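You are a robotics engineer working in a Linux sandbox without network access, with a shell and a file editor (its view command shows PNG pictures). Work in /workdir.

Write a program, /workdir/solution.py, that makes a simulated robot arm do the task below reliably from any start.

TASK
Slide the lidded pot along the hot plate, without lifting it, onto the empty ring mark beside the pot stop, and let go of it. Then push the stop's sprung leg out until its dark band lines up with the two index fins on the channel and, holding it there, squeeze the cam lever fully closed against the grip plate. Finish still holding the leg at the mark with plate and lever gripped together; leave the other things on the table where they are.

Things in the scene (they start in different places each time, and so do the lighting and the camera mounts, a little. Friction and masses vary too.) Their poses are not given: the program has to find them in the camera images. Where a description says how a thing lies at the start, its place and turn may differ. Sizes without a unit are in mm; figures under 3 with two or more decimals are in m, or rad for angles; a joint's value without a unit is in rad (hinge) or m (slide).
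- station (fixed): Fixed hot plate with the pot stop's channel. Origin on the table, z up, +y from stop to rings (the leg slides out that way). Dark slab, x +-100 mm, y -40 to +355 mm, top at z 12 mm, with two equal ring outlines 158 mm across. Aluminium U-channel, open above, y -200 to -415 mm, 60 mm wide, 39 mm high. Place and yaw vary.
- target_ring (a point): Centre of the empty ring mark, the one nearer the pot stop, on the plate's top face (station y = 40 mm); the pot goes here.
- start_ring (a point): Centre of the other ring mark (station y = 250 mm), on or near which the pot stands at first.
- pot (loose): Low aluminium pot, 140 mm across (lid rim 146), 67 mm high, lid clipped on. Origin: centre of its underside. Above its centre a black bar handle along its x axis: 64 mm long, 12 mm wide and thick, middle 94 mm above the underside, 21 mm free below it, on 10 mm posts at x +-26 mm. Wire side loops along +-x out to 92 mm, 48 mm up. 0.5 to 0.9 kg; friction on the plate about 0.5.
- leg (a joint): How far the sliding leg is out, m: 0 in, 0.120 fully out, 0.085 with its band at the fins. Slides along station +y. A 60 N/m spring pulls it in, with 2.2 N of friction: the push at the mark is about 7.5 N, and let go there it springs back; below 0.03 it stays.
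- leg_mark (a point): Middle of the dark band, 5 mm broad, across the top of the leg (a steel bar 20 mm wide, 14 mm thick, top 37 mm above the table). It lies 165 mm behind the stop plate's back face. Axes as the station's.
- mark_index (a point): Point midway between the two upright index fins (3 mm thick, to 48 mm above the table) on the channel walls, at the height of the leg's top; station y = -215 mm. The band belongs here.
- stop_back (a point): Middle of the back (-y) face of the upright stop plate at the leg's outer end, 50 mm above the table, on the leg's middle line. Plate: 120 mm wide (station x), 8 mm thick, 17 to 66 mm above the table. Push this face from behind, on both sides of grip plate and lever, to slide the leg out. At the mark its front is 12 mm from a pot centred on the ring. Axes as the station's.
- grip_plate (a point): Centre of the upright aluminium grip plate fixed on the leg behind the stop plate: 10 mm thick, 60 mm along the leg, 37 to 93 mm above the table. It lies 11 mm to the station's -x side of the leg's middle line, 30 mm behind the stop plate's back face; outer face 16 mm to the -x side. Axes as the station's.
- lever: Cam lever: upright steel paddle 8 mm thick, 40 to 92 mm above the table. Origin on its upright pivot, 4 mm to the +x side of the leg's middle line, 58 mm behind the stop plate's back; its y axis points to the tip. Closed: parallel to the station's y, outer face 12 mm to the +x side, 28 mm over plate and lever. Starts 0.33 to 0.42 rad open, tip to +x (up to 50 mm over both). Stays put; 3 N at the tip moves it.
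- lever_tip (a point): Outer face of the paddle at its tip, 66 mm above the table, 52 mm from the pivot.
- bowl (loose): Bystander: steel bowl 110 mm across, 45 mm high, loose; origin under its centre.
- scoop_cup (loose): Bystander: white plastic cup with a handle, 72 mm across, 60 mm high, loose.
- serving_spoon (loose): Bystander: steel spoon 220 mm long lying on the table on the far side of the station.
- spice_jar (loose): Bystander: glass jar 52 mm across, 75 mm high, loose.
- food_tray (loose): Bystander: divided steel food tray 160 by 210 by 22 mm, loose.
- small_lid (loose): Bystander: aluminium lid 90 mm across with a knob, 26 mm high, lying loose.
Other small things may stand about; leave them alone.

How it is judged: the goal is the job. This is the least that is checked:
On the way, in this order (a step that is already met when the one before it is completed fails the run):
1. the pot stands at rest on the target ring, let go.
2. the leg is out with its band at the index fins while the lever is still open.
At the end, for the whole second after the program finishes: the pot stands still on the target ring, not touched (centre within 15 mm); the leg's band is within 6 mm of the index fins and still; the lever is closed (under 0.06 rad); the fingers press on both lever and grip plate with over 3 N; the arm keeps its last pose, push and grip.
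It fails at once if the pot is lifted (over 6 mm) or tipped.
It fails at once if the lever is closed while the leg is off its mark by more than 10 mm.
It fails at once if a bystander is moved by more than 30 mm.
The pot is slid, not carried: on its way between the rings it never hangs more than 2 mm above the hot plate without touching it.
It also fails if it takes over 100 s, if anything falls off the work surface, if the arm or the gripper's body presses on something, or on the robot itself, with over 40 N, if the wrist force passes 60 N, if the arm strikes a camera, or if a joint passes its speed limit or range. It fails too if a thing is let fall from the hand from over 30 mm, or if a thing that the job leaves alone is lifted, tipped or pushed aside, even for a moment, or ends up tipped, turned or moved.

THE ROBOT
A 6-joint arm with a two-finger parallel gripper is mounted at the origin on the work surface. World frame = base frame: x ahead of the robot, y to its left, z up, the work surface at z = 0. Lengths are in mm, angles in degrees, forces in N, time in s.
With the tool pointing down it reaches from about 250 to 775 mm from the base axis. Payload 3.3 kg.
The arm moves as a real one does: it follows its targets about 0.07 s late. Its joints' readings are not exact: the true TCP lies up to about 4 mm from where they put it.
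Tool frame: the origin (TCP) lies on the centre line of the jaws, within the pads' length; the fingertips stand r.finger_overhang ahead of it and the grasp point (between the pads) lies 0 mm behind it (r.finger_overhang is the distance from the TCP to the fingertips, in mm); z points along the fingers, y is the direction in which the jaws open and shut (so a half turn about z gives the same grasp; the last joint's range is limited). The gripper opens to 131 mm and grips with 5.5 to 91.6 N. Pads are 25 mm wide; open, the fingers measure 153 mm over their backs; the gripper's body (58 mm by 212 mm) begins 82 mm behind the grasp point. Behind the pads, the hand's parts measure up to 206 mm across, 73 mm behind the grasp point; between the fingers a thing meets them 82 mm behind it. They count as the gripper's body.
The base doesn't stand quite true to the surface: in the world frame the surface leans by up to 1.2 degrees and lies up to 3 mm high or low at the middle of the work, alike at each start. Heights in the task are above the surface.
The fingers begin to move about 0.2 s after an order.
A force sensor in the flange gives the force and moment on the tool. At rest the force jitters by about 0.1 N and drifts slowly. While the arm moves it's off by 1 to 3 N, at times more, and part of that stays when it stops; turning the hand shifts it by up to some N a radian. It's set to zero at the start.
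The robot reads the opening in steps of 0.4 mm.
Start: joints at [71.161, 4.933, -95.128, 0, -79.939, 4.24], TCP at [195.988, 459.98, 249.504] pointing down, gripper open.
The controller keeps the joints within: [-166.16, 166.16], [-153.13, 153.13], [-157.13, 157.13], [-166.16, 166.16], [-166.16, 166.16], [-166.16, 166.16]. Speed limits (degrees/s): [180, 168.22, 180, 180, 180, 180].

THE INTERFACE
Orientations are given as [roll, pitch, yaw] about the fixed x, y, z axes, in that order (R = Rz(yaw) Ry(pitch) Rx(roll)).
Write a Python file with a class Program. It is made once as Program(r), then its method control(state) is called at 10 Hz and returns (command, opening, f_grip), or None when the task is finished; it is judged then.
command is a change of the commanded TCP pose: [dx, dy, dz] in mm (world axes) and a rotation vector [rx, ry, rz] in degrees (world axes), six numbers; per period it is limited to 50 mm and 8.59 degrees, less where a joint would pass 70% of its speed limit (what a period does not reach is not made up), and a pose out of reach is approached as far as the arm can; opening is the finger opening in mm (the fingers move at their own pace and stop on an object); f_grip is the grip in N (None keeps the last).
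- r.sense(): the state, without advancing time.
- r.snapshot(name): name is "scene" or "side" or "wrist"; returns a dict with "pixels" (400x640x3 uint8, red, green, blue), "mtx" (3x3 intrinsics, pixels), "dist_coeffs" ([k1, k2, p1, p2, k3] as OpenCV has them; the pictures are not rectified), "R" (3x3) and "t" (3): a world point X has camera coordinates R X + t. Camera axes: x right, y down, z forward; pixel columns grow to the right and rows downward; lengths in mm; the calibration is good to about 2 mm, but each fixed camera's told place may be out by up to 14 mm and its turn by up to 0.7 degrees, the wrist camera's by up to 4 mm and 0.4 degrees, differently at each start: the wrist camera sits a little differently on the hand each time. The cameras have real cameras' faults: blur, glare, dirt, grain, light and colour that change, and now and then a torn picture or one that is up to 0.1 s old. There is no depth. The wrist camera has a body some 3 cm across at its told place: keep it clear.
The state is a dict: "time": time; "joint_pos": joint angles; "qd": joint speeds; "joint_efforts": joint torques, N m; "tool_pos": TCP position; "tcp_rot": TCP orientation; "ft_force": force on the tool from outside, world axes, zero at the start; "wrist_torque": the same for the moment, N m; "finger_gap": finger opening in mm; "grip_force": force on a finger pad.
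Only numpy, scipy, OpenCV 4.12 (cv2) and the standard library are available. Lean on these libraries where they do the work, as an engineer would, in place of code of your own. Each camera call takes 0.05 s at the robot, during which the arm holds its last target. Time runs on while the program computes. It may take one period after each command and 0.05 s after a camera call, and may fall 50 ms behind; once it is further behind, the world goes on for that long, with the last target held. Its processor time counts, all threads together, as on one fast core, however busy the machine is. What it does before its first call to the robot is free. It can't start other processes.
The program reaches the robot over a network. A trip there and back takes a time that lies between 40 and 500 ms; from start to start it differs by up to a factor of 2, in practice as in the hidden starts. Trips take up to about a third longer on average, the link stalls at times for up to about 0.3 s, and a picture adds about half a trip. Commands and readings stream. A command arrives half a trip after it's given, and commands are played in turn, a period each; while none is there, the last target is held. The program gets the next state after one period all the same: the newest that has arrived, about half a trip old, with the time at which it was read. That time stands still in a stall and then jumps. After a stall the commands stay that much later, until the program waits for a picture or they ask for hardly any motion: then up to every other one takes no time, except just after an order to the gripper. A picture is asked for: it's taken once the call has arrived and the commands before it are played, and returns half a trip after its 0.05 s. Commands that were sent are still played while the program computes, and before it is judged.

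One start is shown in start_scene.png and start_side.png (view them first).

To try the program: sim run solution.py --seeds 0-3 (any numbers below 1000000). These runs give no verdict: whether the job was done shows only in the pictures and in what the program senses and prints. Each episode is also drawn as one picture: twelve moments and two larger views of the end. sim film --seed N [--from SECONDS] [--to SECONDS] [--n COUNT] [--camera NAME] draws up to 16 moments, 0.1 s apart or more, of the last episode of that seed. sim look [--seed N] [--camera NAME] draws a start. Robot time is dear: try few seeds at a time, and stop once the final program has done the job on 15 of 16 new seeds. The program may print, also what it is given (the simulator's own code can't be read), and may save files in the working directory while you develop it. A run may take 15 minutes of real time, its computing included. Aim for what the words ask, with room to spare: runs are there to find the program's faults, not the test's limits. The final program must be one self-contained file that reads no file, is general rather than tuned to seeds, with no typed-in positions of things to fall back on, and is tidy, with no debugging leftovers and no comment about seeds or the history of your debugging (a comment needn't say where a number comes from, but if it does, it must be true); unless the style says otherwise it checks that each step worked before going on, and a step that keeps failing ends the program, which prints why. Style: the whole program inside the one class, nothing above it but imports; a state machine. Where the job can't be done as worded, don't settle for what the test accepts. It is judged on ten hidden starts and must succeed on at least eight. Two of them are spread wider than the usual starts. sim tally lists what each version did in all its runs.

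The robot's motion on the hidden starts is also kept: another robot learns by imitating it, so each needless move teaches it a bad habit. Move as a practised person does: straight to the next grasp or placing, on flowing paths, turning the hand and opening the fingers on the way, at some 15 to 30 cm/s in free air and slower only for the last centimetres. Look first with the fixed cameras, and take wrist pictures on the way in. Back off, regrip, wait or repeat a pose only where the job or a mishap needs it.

View /workdir/start_scene.png

View /workdir/start_side.png

```bash
cd /workdir; ls -la; sim --help; sim run --help; sim look --help; sim film --help; nproc; python3 -V; python3 -c "import matplotlib"
```

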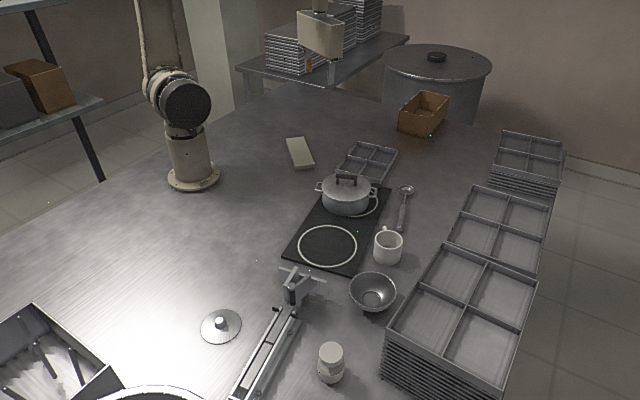

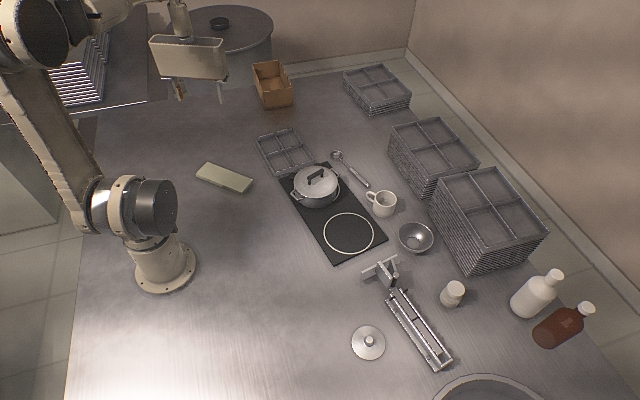

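```text
total 752
drwxr-xr-x  3 agent agent   4096 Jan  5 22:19 .
drwxr-xr-x 23 root  root    4096 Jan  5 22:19 ..
drwxr-xr-x  2 agent agent   4096 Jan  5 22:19 pics
-rw-r--r--  1 agent agent 367498 Jan  1  1970 start_scene.png
-rw-r--r--  1 agent agent 388738 Jan  1  1970 start_side.png
usage: sim [-h] {run,look,film,tally} ...

positional arguments:
  {run,look,film,tally}

options:
  -h, --help            show this help message and exit
usage: sim run [-h] [--seeds SEEDS] [--film] program

positional arguments:
  program

options:
  -h, --help     show this help message and exit
  --seeds SEEDS
  --film
usage: sim look [-h] [--seed SEED] [--camera CAMERA]

options:
  -h, --help       show this help message and exit
  --seed SEED
  --camera CAMERA
usage: sim film [-h] [--seed SEED] [--from START] [--to STOP] [--n N]
                [--camera CAMERA]

options:
  -h, --help       show this help message and exit
  --seed SEED
  --from START
  --to STOP
  --n N
  --camera CAMERA
4
Python 3.13.15
Traceback (most recent call last):
  File "<string>", line 1, in <module>
    import matplotlib
ModuleNotFoundError: No module named 'matplotlib'
```

```bash
cd /workdir; sim look --seed 1; sim look --seed 2 --camera wrist; ls pics; sim tally
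```

```text
picture: /workdir/pics/look_1.png
picture: /workdir/pics/look_2.png
look_1.png
look_2.png
no runs yet
```

View /workdir/pics/look_1.png

View /workdir/pics/look_2.png

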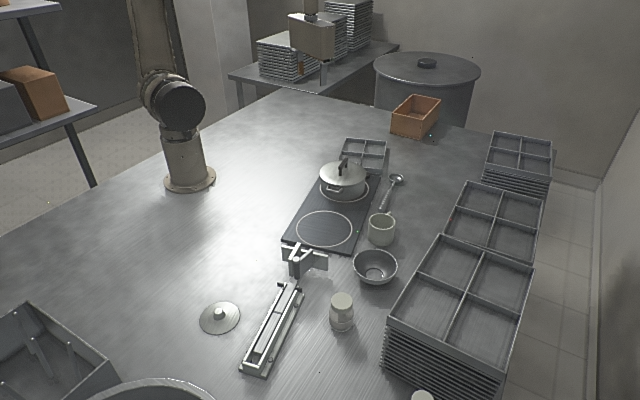

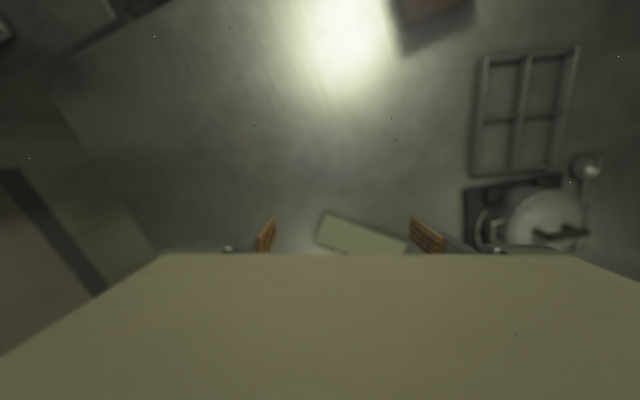

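```bash
cd /workdir; mkdir -p data; cat > cap.py <<'E'
import numpy as np, pickle, time, os
class Program:
    def __init__(s,r):
        s.r=r
    def control(s,st):
        r=s.r
        d={'st':st}
        for n in ('scene','side','wrist'):
            d[n]=r.snapshot(n); print(n,r.sense()['time'])
        k=len([f for f in os.listdir('data') if f.startswith('c')])
        pickle.dump(d,open('data/c%d.pkl'%int(d['scene']['pixels'].sum()%100000),'wb'))
        np.set_printoptions(precision=3,suppress=True)
        print(int(d['scene']['pixels'].sum()%100000),st,r.finger_overhang,[a for a in dir(r) if a[0]!='_'])
        for n in ('scene','side','wrist'):
            c=d[n];print(n,np.array(c['mtx']).ravel(),c['dist_coeffs'],-np.array(c['R']).T@c['t'],np.array(c['R']).ravel(),c.keys())
        return None
E
sim run cap.py --seeds 0-5; ls data pics
```

```text
seed 0: ran (3.24 s)
  peaks (forces smoothed over 0.04 s; joint_speed as a share of its limit): {'wrist_N': 0.02, 'joint_speed': 0.0}
  printed:
    scene 0.425
    side 1.1167
    wrist 1.725
    94109 {'time': 0.0, 'joint_pos': array([ 71.161,   4.955, -95.156,   0.006, -79.939,   4.239]), 'qd': array([ 0.073, -0.045, -0.167, -0.061, -0.087, -0.01 ]), 'joint_efforts': array([  0.21 , -28.084,  19.107,  -1.012,  -0.021,   0.026]), 'tool_pos': array([195.888, 459.787, 249.082]), 'tcp_rot': array([-179.997,    0.05 ,   66.921]), 'ft_force': array([0., 0., 0.]), 'wrist_torque': array([-0.   , -0.001,  0.001]), 'grip_force': 0.0, 'finger_gap': 131.035} 11.0 ['PlanningError', 'finger_overhang', 'sense', 'snapshot']
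    scene [391.65   0.   327.07   0.   391.16 201.83   0.     0.     1.  ] [-0.053  0.062  0.     0.    -0.021] [ 940.097 -696.402  767.919] [ 0.86   0.511  0.003  0.322 -0.537 -0.78  -0.397  0.672 -0.626] dict_keys(['pixels', 'mtx', 'dist_coeffs', 'R', 't'])
    side [360.094   0.    323.378   0.    359.639 199.739   0.      0.      1.   ] [-0.056  0.064  0.001  0.001 -0.021] [ 258.958 -644.491  936.591] [ 0.942 -0.336  0.006 -0.255 -0.725 -0.64   0.219  0.601 -0.769] dict_keys(['pixels', 'mtx', 'dist_coeffs', 'R', 't'])
    wrist [197.173   0.    318.067   0.    196.713 198.267   0.      0.      1.   ] [0. 0. 0. 0. 0.] [202.614 533.52  422.078] [ 0.92  -0.393 -0.    -0.382 -0.894  0.236 -0.093 -0.217 -0.972] dict_keys(['pixels', 'mtx', 'dist_coeffs', 'R', 't'])
seed 1: ran (2.99 s)
  peaks (forces smoothed over 0.04 s; joint_speed as a share of its limit): {'wrist_N': 0.02, 'joint_speed': 0.0}
  printed:
    scene 0.3667
    side 0.975
    wrist 1.5417
    34285 {'time': 0.0, 'joint_pos': array([ 71.161,   4.956, -95.156,   0.006, -79.939,   4.24 ]), 'qd': array([-0.032,  0.029, -0.145, -0.005,  0.204,  0.121]), 'joint_efforts': array([  0.225, -28.17 ,  19.139,  -1.002,   0.051,   0.061]), 'tool_pos': array([195.886, 459.785, 249.074]), 'tcp_rot': array([-179.998,    0.051,   66.92 ]), 'ft_force': array([0., 0., 0.]), 'wrist_torque': array([0.01 , 0.007, 0.004]), 'grip_force': 0.0, 'finger_gap': 131.035} 11.0 ['PlanningError', 'finger_overhang', 'sense', 'snapshot']
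    scene [391.65   0.   327.07   0.   391.16 201.83   0.     0.     1.  ] [-0.053  0.062  0.     0.    -0.021] [ 947.039 -717.954  723.59 ] [ 0.862  0.507  0.012  0.312 -0.511 -0.801 -0.4    0.694 -0.599] dict_keys(['pixels', 'mtx', 'dist_coeffs', 'R', 't'])
    side [360.094   0.    323.378   0.    359.639 199.739   0.      0.      1.   ] [-0.056  0.064  0.001  0.001 -0.021] [ 258.286 -630.574  952.974] [ 0.931 -0.364 -0.012 -0.29  -0.722 -0.629  0.22   0.589 -0.778] dict_keys(['pixels', 'mtx', 'dist_coeffs', 'R', 't'])
    wrist [197.173   0.    318.067   0.    196.713 198.267   0.      0.      1.   ] [0. 0. 0. 0. 0.] [202.616 533.519 422.079] [ 0.92  -0.393 -0.    -0.382 -0.894  0.236 -0.093 -0.217 -0.972] dict_keys(['pixels', 'mtx', 'dist_coeffs', 'R', 't'])
seed 2: ran (3.55 s)
  peaks (forces smoothed over 0.04 s; joint_speed as a share of its limit): {'wrist_N': 0.02, 'joint_speed': 0.0}
  printed:
    scene 0.4917
    side 1.225
    wrist 2.0333
    73391 {'time': 0.0, 'joint_pos': array([ 71.162,   4.956, -95.156,   0.006, -79.939,   4.24 ]), 'qd': array([-0.051, -0.065,  0.08 ,  0.056,  0.131, -0.122]), 'joint_efforts': array([  0.211, -28.227,  19.104,  -1.013,  -0.015,  -0.047]), 'tool_pos': array([195.879, 459.786, 249.076]), 'tcp_rot': array([-179.998,    0.051,   66.92 ]), 'ft_force': array([0., 0., 0.]), 'wrist_torque': array([-0.   ,  0.002,  0.001]), 'grip_force': 0.0, 'finger_gap': 131.035} 11.0 ['PlanningError', 'finger_overhang', 'sense', 'snapshot']
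    scene [391.65   0.   327.07   0.   391.16 201.83   0.     0.     1.  ] [-0.053  0.062  0.     0.    -0.021] [ 956.388 -682.526  744.869] [ 0.857  0.515 -0.016  0.312 -0.544 -0.779 -0.409  0.663 -0.627] dict_keys(['pixels', 'mtx', 'dist_coeffs', 'R', 't'])
    side [360.094   0.    323.378   0.    359.639 199.739   0.      0.      1.   ] [-0.056  0.064  0.001  0.001 -0.021] [ 257.405 -622.455  976.545] [ 0.931 -0.364  0.019 -0.275 -0.736 -0.619  0.239  0.571 -0.785] dict_keys(['pixels', 'mtx', 'dist_coeffs', 'R', 't'])
    wrist [197.173   0.    318.067   0.    196.713 198.267   0.      0.      1.   ] [0. 0. 0. 0. 0.] [202.619 533.518 422.08 ] [ 0.92  -0.393 -0.    -0.382 -0.894  0.236 -0.093 -0.217 -0.972] dict_keys(['pixels', 'mtx', 'dist_coeffs', 'R', 't'])
seed 3: ran (3.7 s)
  peaks (forces smoothed over 0.04 s; joint_speed as a share of its limit): {'wrist_N': 0.02, 'joint_speed': 0.0}
  printed:
    scene 0.5167
    side 1.3167
    wrist 2.175
    10375 {'time': 0.0, 'joint_pos': array([ 71.161,   4.956, -95.156,   0.006, -79.938,   4.24 ]), 'qd': array([-0.076,  0.078,  0.001,  0.086,  0.009, -0.086]), 'joint_efforts': array([  0.156, -28.324,  19.09 ,  -0.94 ,   0.016,  -0.009]), 'tool_pos': array([195.884, 459.788, 249.074]), 'tcp_rot': array([-179.998,    0.051,   66.92 ]), 'ft_force': array([0., 0., 0.]), 'wrist_torque': array([-0.008,  0.001,  0.006]), 'grip_force': 0.0, 'finger_gap': 131.035} 11.0 ['PlanningError', 'finger_overhang', 'sense', 'snapshot']
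    scene [391.65   0.   327.07   0.   391.16 201.83   0.     0.     1.  ] [-0.053  0.062  0.     0.    -0.021] [ 958.796 -697.533  747.734] [ 0.853  0.521 -0.001  0.328 -0.539 -0.776 -0.405  0.662 -0.631] dict_keys(['pixels', 'mtx', 'dist_coeffs', 'R', 't'])
    side [360.094   0.    323.378   0.    359.639 199.739   0.      0.      1.   ] [-0.056  0.064  0.001  0.001 -0.021] [ 238.299 -612.947  940.775] [ 0.934 -0.358  0.02  -0.267 -0.732 -0.627  0.239  0.58  -0.779] dict_keys(['pixels', 'mtx', 'dist_coeffs', 'R', 't'])
    wrist [197.173   0.    318.067   0.    196.713 198.267   0.      0.      1.   ] [0. 0. 0. 0. 0.] [202.616 533.519 422.079] [ 0.92  -0.393 -0.    -0.382 -0.894  0.236 -0.093 -0.217 -0.972] dict_keys(['pixels', 'mtx', 'dist_coeffs', 'R', 't'])
seed 4: ran (3.62 s)
  peaks (forces smoothed over 0.04 s; joint_speed as a share of its limit): {'wrist_N': 0.02, 'joint_speed': 0.0}
  printed:
    scene 0.5833
    side 1.275
    wrist 2.0583
    36621 {'time': 0.0, 'joint_pos': array([ 71.161,   4.956, -95.156,   0.007, -79.939,   4.24 ]), 'qd': array([-0.019,  0.038, -0.059, -0.066, -0.031,  0.025]), 'joint_efforts': array([  0.199, -28.278,  19.089,  -0.987,  -0.074,  -0.036]), 'tool_pos': array([195.882, 459.787, 249.075]), 'tcp_rot': array([-179.997,    0.051,   66.92 ]), 'ft_force': array([0., 0., 0.]), 'wrist_torque': array([ 0.001, -0.003,  0.013]), 'grip_force': 0.0, 'finger_gap': 131.035} 11.0 ['PlanningError', 'finger_overhang', 'sense', 'snapshot']
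    scene [391.65   0.   327.07   0.   391.16 201.83   0.     0.     1.  ] [-0.053  0.062  0.     0.    -0.021] [ 954.567 -674.933  754.523] [ 0.847  0.531 -0.013  0.316 -0.524 -0.791 -0.427  0.666 -0.612] dict_keys(['pixels', 'mtx', 'dist_coeffs', 'R', 't'])
    side [360.094   0.    323.378   0.    359.639 199.739   0.      0.      1.   ] [-0.056  0.064  0.001  0.001 -0.021] [ 273.119 -661.525  967.77 ] [ 0.958 -0.287  0.002 -0.222 -0.746 -0.627  0.181  0.601 -0.779] dict_keys(['pixels', 'mtx', 'dist_coeffs', 'R', 't'])
    wrist [197.173   0.    318.067   0.    196.713 198.267   0.      0.      1.   ] [0. 0. 0. 0. 0.] [202.615 533.519 422.079] [ 0.92  -0.393 -0.    -0.382 -0.894  0.236 -0.093 -0.217 -0.972] dict_keys(['pixels', 'mtx', 'dist_coeffs', 'R', 't'])
seed 5: ran (3.62 s)
  peaks (forces smoothed over 0.04 s; joint_speed as a share of its limit): {'wrist_N': 0.02, 'joint_speed': 0.0}
  printed:
    scene 0.5583
    side 1.325
    wrist 2.0667
    27062 {'time': 0.0, 'joint_pos': array([ 71.161,   4.955, -95.156,   0.006, -79.939,   4.239]), 'qd': array([ 0.038,  0.162, -0.09 , -0.133,  0.086, -0.013]), 'joint_efforts': array([  0.206, -28.398,  19.024,  -0.957,  -0.091,   0.03 ]), 'tool_pos': array([195.886, 459.786, 249.079]), 'tcp_rot': array([-179.998,    0.051,   66.921]), 'ft_force': array([0., 0., 0.]), 'wrist_torque': array([-0.012, -0.004, -0.001]), 'grip_force': 0.0, 'finger_gap': 131.035} 11.0 ['PlanningError', 'finger_overhang', 'sense', 'snapshot']
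    scene [391.65   0.   327.07   0.   391.16 201.83   0.     0.     1.  ] [-0.053  0.062  0.     0.    -0.021] [ 950.454 -704.347  752.077] [ 0.858  0.514  0.014  0.328 -0.526 -0.785 -0.396  0.678 -0.62 ] dict_keys(['pixels', 'mtx', 'dist_coeffs', 'R', 't'])
    side [360.094   0.    323.378   0.    359.639 199.739   0.      0.      1.   ] [-0.056  0.064  0.001  0.001 -0.021] [ 236.159 -633.87   961.276] [ 0.929 -0.37  -0.009 -0.289 -0.709 -0.643  0.231  0.6   -0.766] dict_keys(['pixels', 'mtx', 'dist_coeffs', 'R', 't'])
    wrist [197.173   0.    318.067   0.    196.713 198.267   0.      0.      1.   ] [0. 0. 0. 0. 0.] [202.618 533.518 422.08 ] [ 0.92  -0.393 -0.    -0.382 -0.894  0.236 -0.093 -0.217 -0.972] dict_keys(['pixels', 'mtx', 'dist_coeffs', 'R', 't'])
6 run
data:
c10375.pkl
c27062.pkl
c34285.pkl
c36621.pkl
c73391.pkl
c94109.pkl

pics:
look_1.png
look_2.png
```

```bash
cd /workdir/data; i=0; for k in 94109 34285 73391 10375 36621 27062; do mv c$k.pkl s$i.pkl; i=$((i+1)); done; cd ..
cat > v.py <<'E'
import numpy as np,cv2,pickle
def proj(c,P):
    return cv2.projectPoints(np.asarray(P,float).reshape(-1,3),cv2.Rodrigues(np.array(c['R']))[0],np.array(c['t'],float),np.array(c['mtx']),np.array(c['dist_coeffs']))[0].reshape(-1,2)
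def top(c,z,x0=250,x1=850,y0=-550,y1=450,s=2):
    X,Y=np.meshgrid(np.arange(x0,x1,s),np.arange(y1,y0,-s))
    p=proj(c,np.stack([X,Y,X*0+z],-1)).reshape(*X.shape,2).astype('f4')
    return cv2.remap(c['pixels'],p,None,cv2.INTER_LINEAR)
if __name__=='__main__':
    D=[pickle.load(open(f'data/s{i}.pkl','rb')) for i in range(6)]
    cv2.imwrite('pics/a.png',np.vstack([np.hstack([top(d[n],12) for d in D]) for n in('scene','side')])[...,::-1])
    cv2.imwrite('pics/b.png',np.vstack([np.hstack([cv2.resize(d[n]['pixels'][140:400,x:x+220],None,fx=3,fy=3,interpolation=cv2.INTER_CUBIC) for d in D[1:4]]) for n,x in(('scene',200),('side',250))])[...,::-1])
E
python3 v.py
```

View /workdir/pics/a.png

View /workdir/pics/b.png

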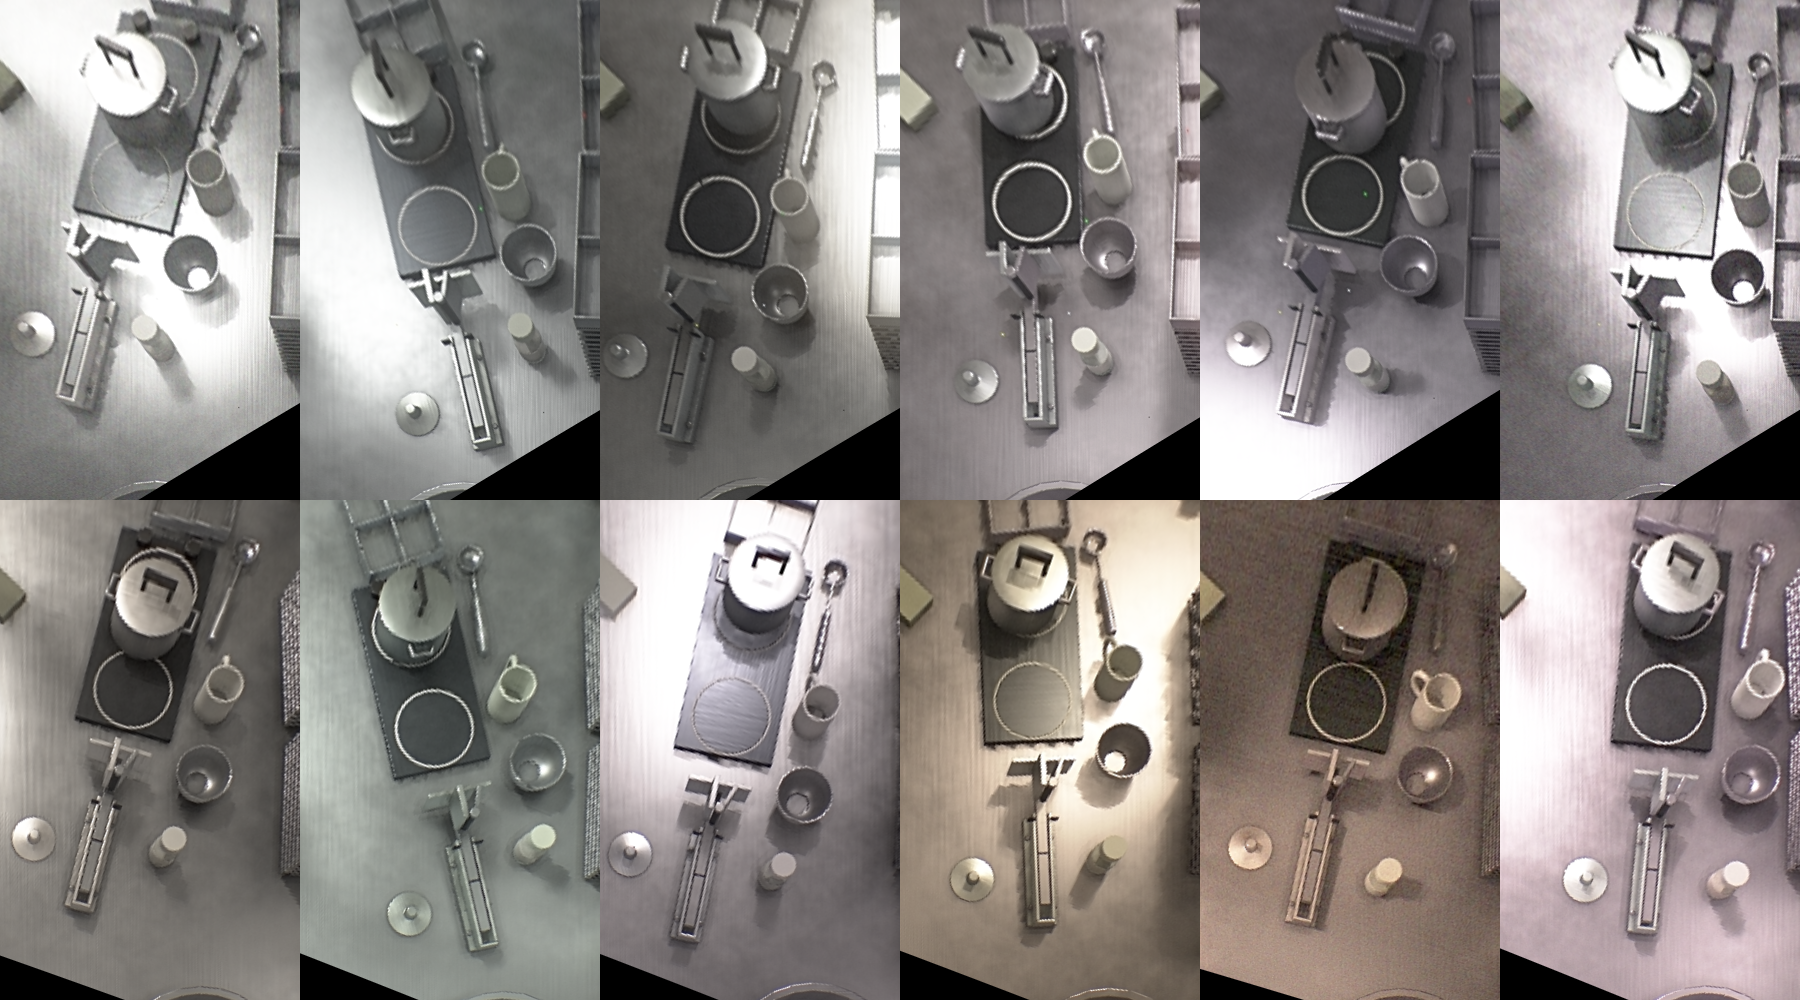

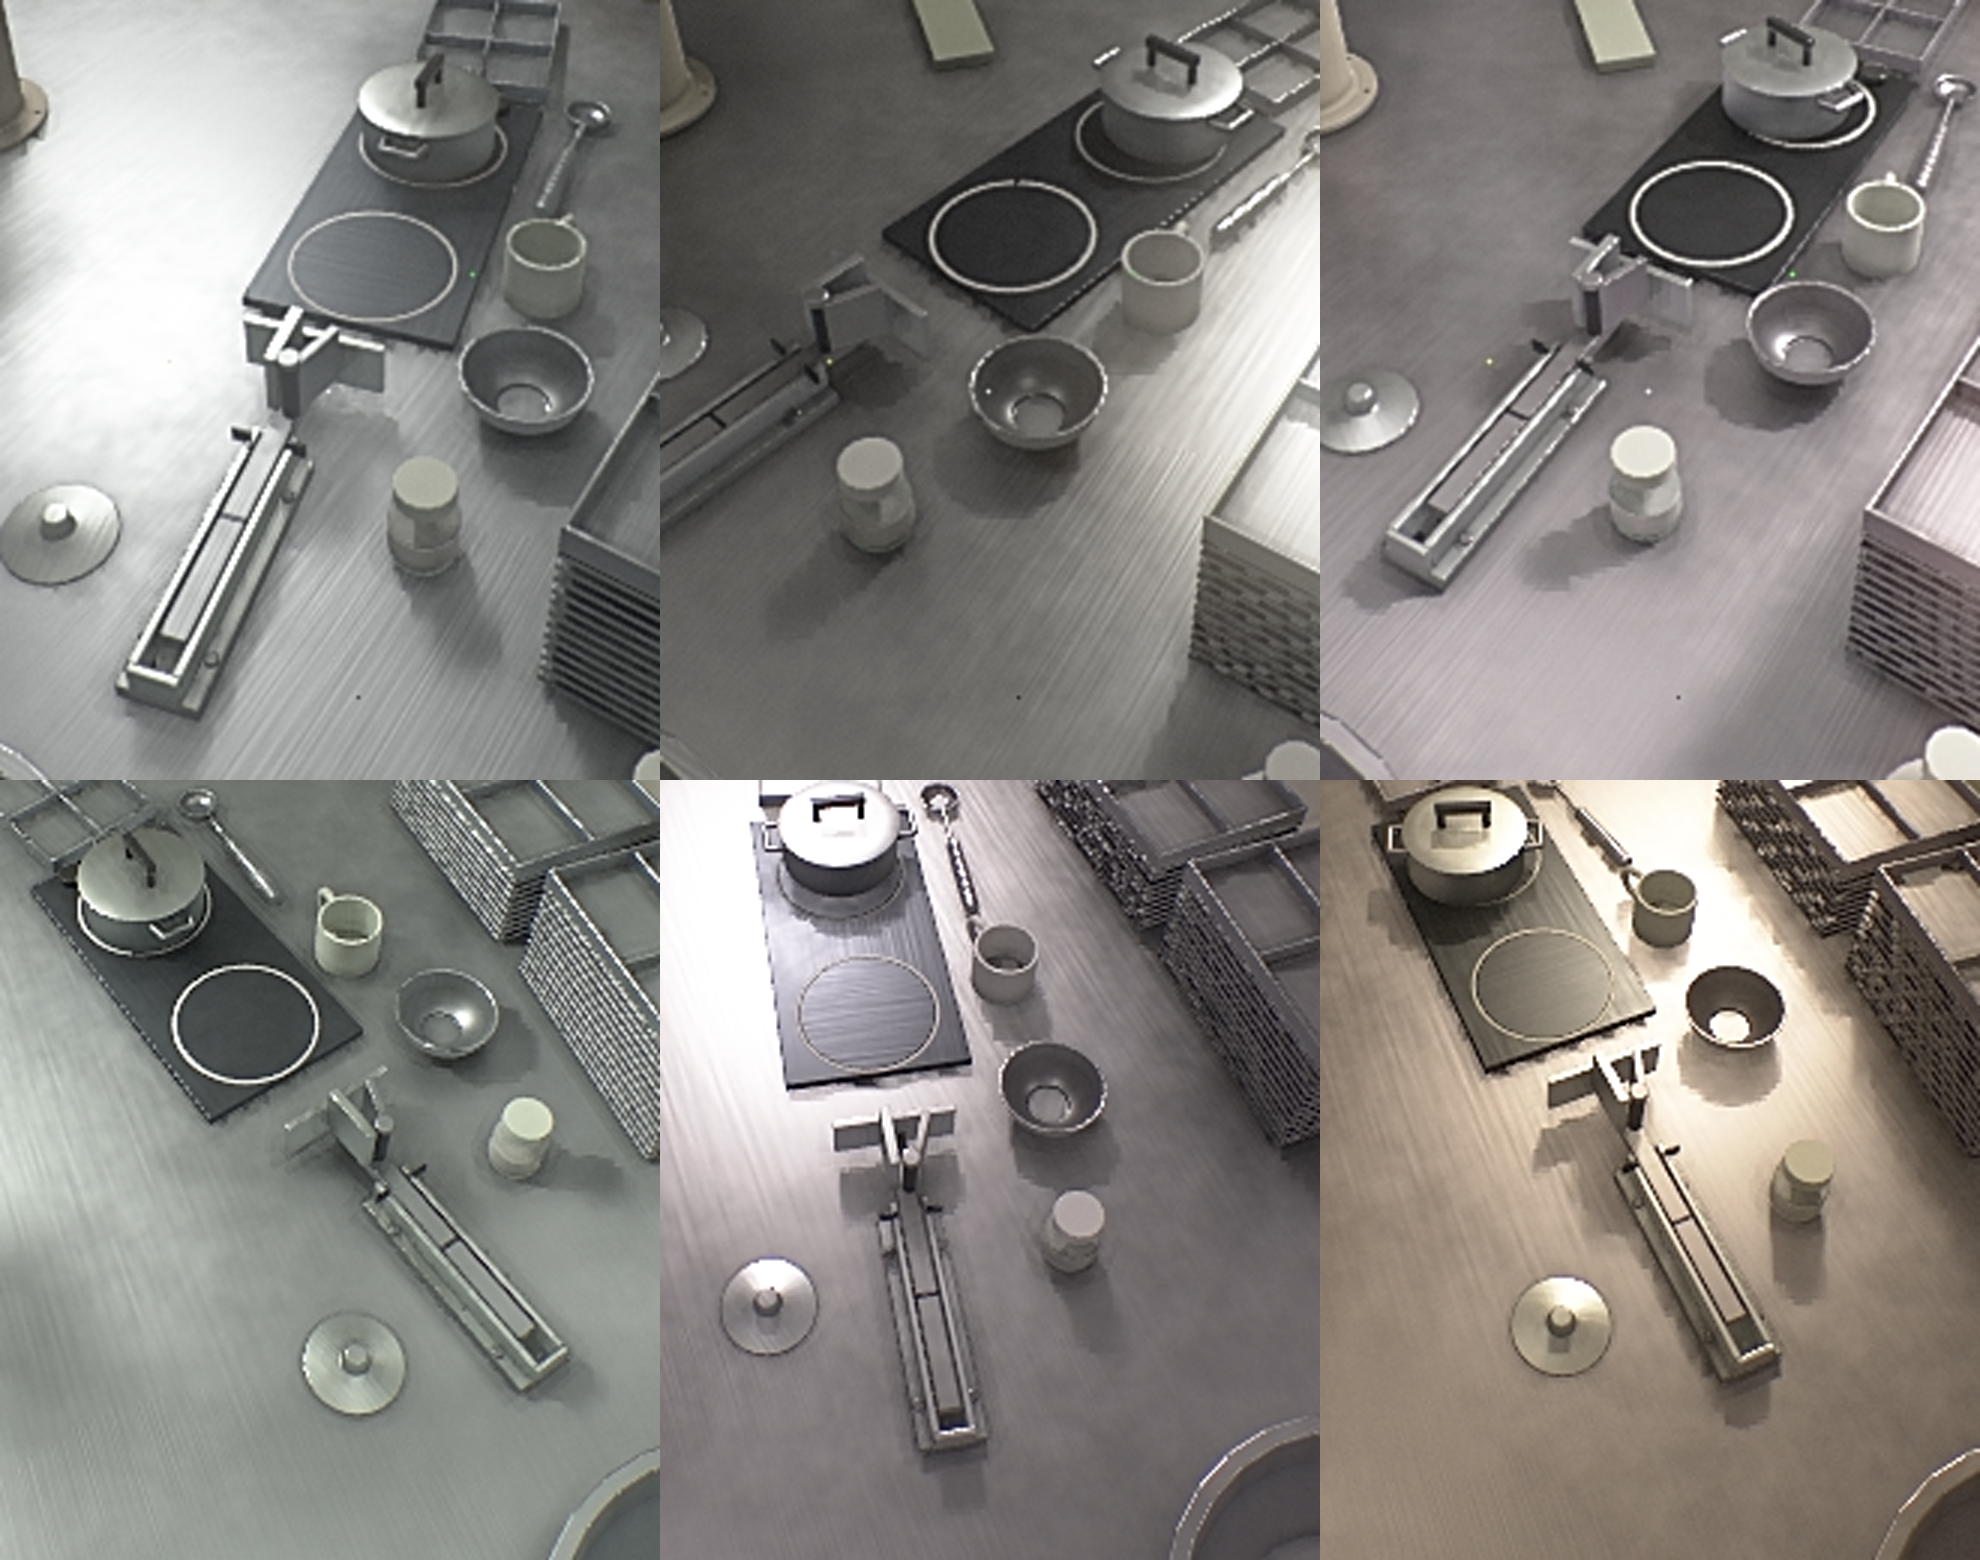

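```bash
cd /workdir; cat > coarse.py <<'E'
import numpy as np,cv2
from scipy.spatial.transform import Rotation as Rot
from scipy import ndimage
class C:
    @staticmethod
    def project(view, pts):
        c = pts @ view["R"].T + view["t"]
        xy = c[..., :2] / np.maximum(c[..., 2:], 1.0)
        k1, k2, p1, p2, k3 = view["dist_coeffs"]
        x, y = xy[..., 0], xy[..., 1]
        r2 = np.minimum(x * x + y * y, 1.5)
        radial = 1 + r2 * (k1 + r2 * (k2 + r2 * k3))
        u = x * radial + 2 * p1 * x * y + p2 * (r2 + 2 * x * x)
        v = y * radial + p1 * (r2 + 2 * y * y) + 2 * p2 * x * y
        m = view["mtx"]
        return np.stack([m[0, 0] * u + m[0, 2], m[1, 1] * v + m[1, 2]], -1)
    @staticmethod
    def sample(image, px):
        flat = px.reshape(-1, px.shape[-2], 2).astype(np.float32)
        out = cv2.remap(image, flat, None, cv2.INTER_LINEAR, borderMode=cv2.BORDER_REPLICATE)
        return out.reshape(px.shape[:-1] + image.shape[2:])
    def prep(s,v):
        v={k:np.asarray(a) for k,a in v.items()}
        v['gray']=np.log(cv2.cvtColor(v['pixels'],cv2.COLOR_RGB2GRAY).astype('f4')+20)
        return v
    def field(s,v,xs,ys,z):
        X,Y=np.meshgrid(xs,ys)
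        g=s.sample(v['gray'],s.project(v,np.stack([X,Y,X*0+z],-1)))
        g=cv2.GaussianBlur(g,(0,0),0.7)
        gx,gy=cv2.Scharr(g,-1,1,0)/32,cv2.Scharr(g,-1,0,1)/32
        J=cv2.GaussianBlur(np.dstack([gx*gx-gy*gy,2*gx*gy,gx*gx+gy*gy]),(0,0),0.9)
        return J[...,:2]/(J[...,2:]+0.025**2)
    def circ(s,F,r):
        n=int(r)+3
        Y,X=np.mgrid[-n:n+1,-n:n+1]
        w=np.exp(-0.5*((np.hypot(X,Y)-r)/0.7)**2);w/=w.sum();a=2*np.arctan2(Y,X)
        return cv2.filter2D(F[...,0],-1,w*np.cos(a))+cv2.filter2D(F[...,1],-1,w*np.sin(a))
    def station(s,v):
        xs,ys=np.arange(100,900,3.),np.arange(-600,600,3.)
        F=s.field(v,xs,ys,12);F2=s.field(v,xs,ys,38)
        sc=s.circ(F,77/3)
        pk=np.argwhere((sc==cv2.dilate(sc,np.ones((15,15))))&(sc>0.2))
        pk=sorted(pk,key=lambda p:-sc[tuple(p)])[:5]
        out=[]
        yaw=np.radians(np.arange(-180,180,1.))
        for i,j in pk:
            tot=0
            for f,a,b in((F,-100-80j,-100+300j),(F,100-80j,100+300j),(F,-100-80j,100-80j),(F2,-14-260j,-14-440j),(F2,14-260j,14-440j)):
                p=np.exp(1j*yaw)[:,None]*np.linspace(a,b,30)/3+j+1j*i
                q=s.sample(f,np.stack([p.real,p.imag],-1)).mean(1)
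                an=2*(yaw+np.angle(b-a))
                tot=tot-(q[:,0]*np.cos(an)+q[:,1]*np.sin(an))/5
            out.append((sc[i,j]+tot.max(),sc[i,j],xs[j],ys[i],yaw[tot.argmax()]))
        return sorted(out)[::-1]
    def pot(s,v,st):
        c=np.array(st[2:4])+210*np.array([-np.sin(st[4]),np.cos(st[4])])
        xs,ys=c[0]+np.arange(-180,180,2.),c[1]+np.arange(-180,180,2.)
        sc=s.circ(s.field(v,xs,ys,75),72/2)
        i,j=np.unravel_index(sc.argmax(),sc.shape)
        yaw=np.radians(np.arange(-90,90,4.))
        d=np.arange(-6,7,2.);off=(d[:,None]+1j*d).ravel()+xs[j]+1j*ys[i]
        p=off[:,None,None]+np.exp(1j*yaw)[None,:,None]*np.r_[np.linspace(-28,28,9),-26,-26,26,26]
        g=s.sample(v['gray'],s.project(v,np.stack([p.real,p.imag,p.real*0+np.r_[[106]*9,85,95,85,95]],-1))).mean(-1)
        a,b=np.unravel_index(g.argmin(),g.shape)
        return sc.max(),xs[j],ys[i],off[a].real,off[a].imag,np.degrees(yaw[b])
if __name__=='__main__':
    import pickle,time
    np.set_printoptions(precision=2,suppress=True,linewidth=200)
    c=C()
    for i in range(6):
        d=pickle.load(open(f'data/s{i}.pkl','rb'))
        for n in('scene','side'):
            t=time.process_time();v=c.prep(d[n]);o=c.station(v);p=c.pot(v,o[0])
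            print(i,n,np.array(o[:2]).ravel(),np.array(p),round(time.process_time()-t,3))
E
python3 coarse.py
```

```text
0 scene [   0.96    0.43  892.    375.     -1.52    0.94    0.46  865.   -117.     -1.78] [  0.36 971.71 275.99 977.71 281.99 -82.  ] 0.13
0 side [  1.78   0.9  514.    69.    -0.24   1.23   0.89 559.   258.     3.11] [  0.87 538.8  194.76 536.8  190.76 -26.  ] 0.122
1 scene [   1.77    0.91  526.      0.      0.23    0.95    0.48  886.   -114.     -1.57] [  0.6  476.76 188.62 478.76 188.62 -82.  ] 0.095
1 side [  1.69   0.96 520.    -6.     0.23   1.1    0.69 484.   243.    -3.04] [  0.67 468.76 184.62 468.76 190.62 -78.  ] 0.108
2 scene [   1.77    0.97  493.     12.     -0.21    1.01    0.45  862.   -114.     -1.64] [  0.64 544.66 241.41 540.66 243.41 -10.  ] 0.089
2 side [  1.45   0.67 514.    18.    -0.21   0.92   0.66 580.   303.     2.88] [  0.65 561.66 247.41 559.66 243.41 -10.  ] 0.093
3 scene [  1.7    0.98 511.    48.     0.05   0.93   0.46 898.   597.    -1.5 ] [  0.52 492.01 239.71 494.01 235.71 -18.  ] 0.124
3 side [  1.62   0.75 511.    48.     0.05   1.42   0.86 511.   306.     3.12] [  0.83 492.01 241.71 490.01 239.71 -18.  ] 0.121
4 scene [  1.69   0.98 535.    60.    -0.21   0.81   0.55 517.   288.     1.94] [  0.56 554.66 205.41 556.66 203.41  78.  ] 0.118
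4 side [  1.78   0.94 544.    45.    -0.21   1.22   0.83 583.   252.     2.93] [  0.77 563.66 192.41 563.66 194.41  78.  ] 0.119
5 scene [   1.38    0.61  577.     30.     -0.1     1.04    0.48  874.   -123.     -1.64] [  0.57 588.95 218.85 588.95 218.85 -34.  ] 0.108
5 side [  1.78   0.94 583.    39.    -0.1    1.26   0.87 610.   303.     3.  ] [  0.85 584.95 241.85 582.95 239.85 -30.  ] 0.104
```

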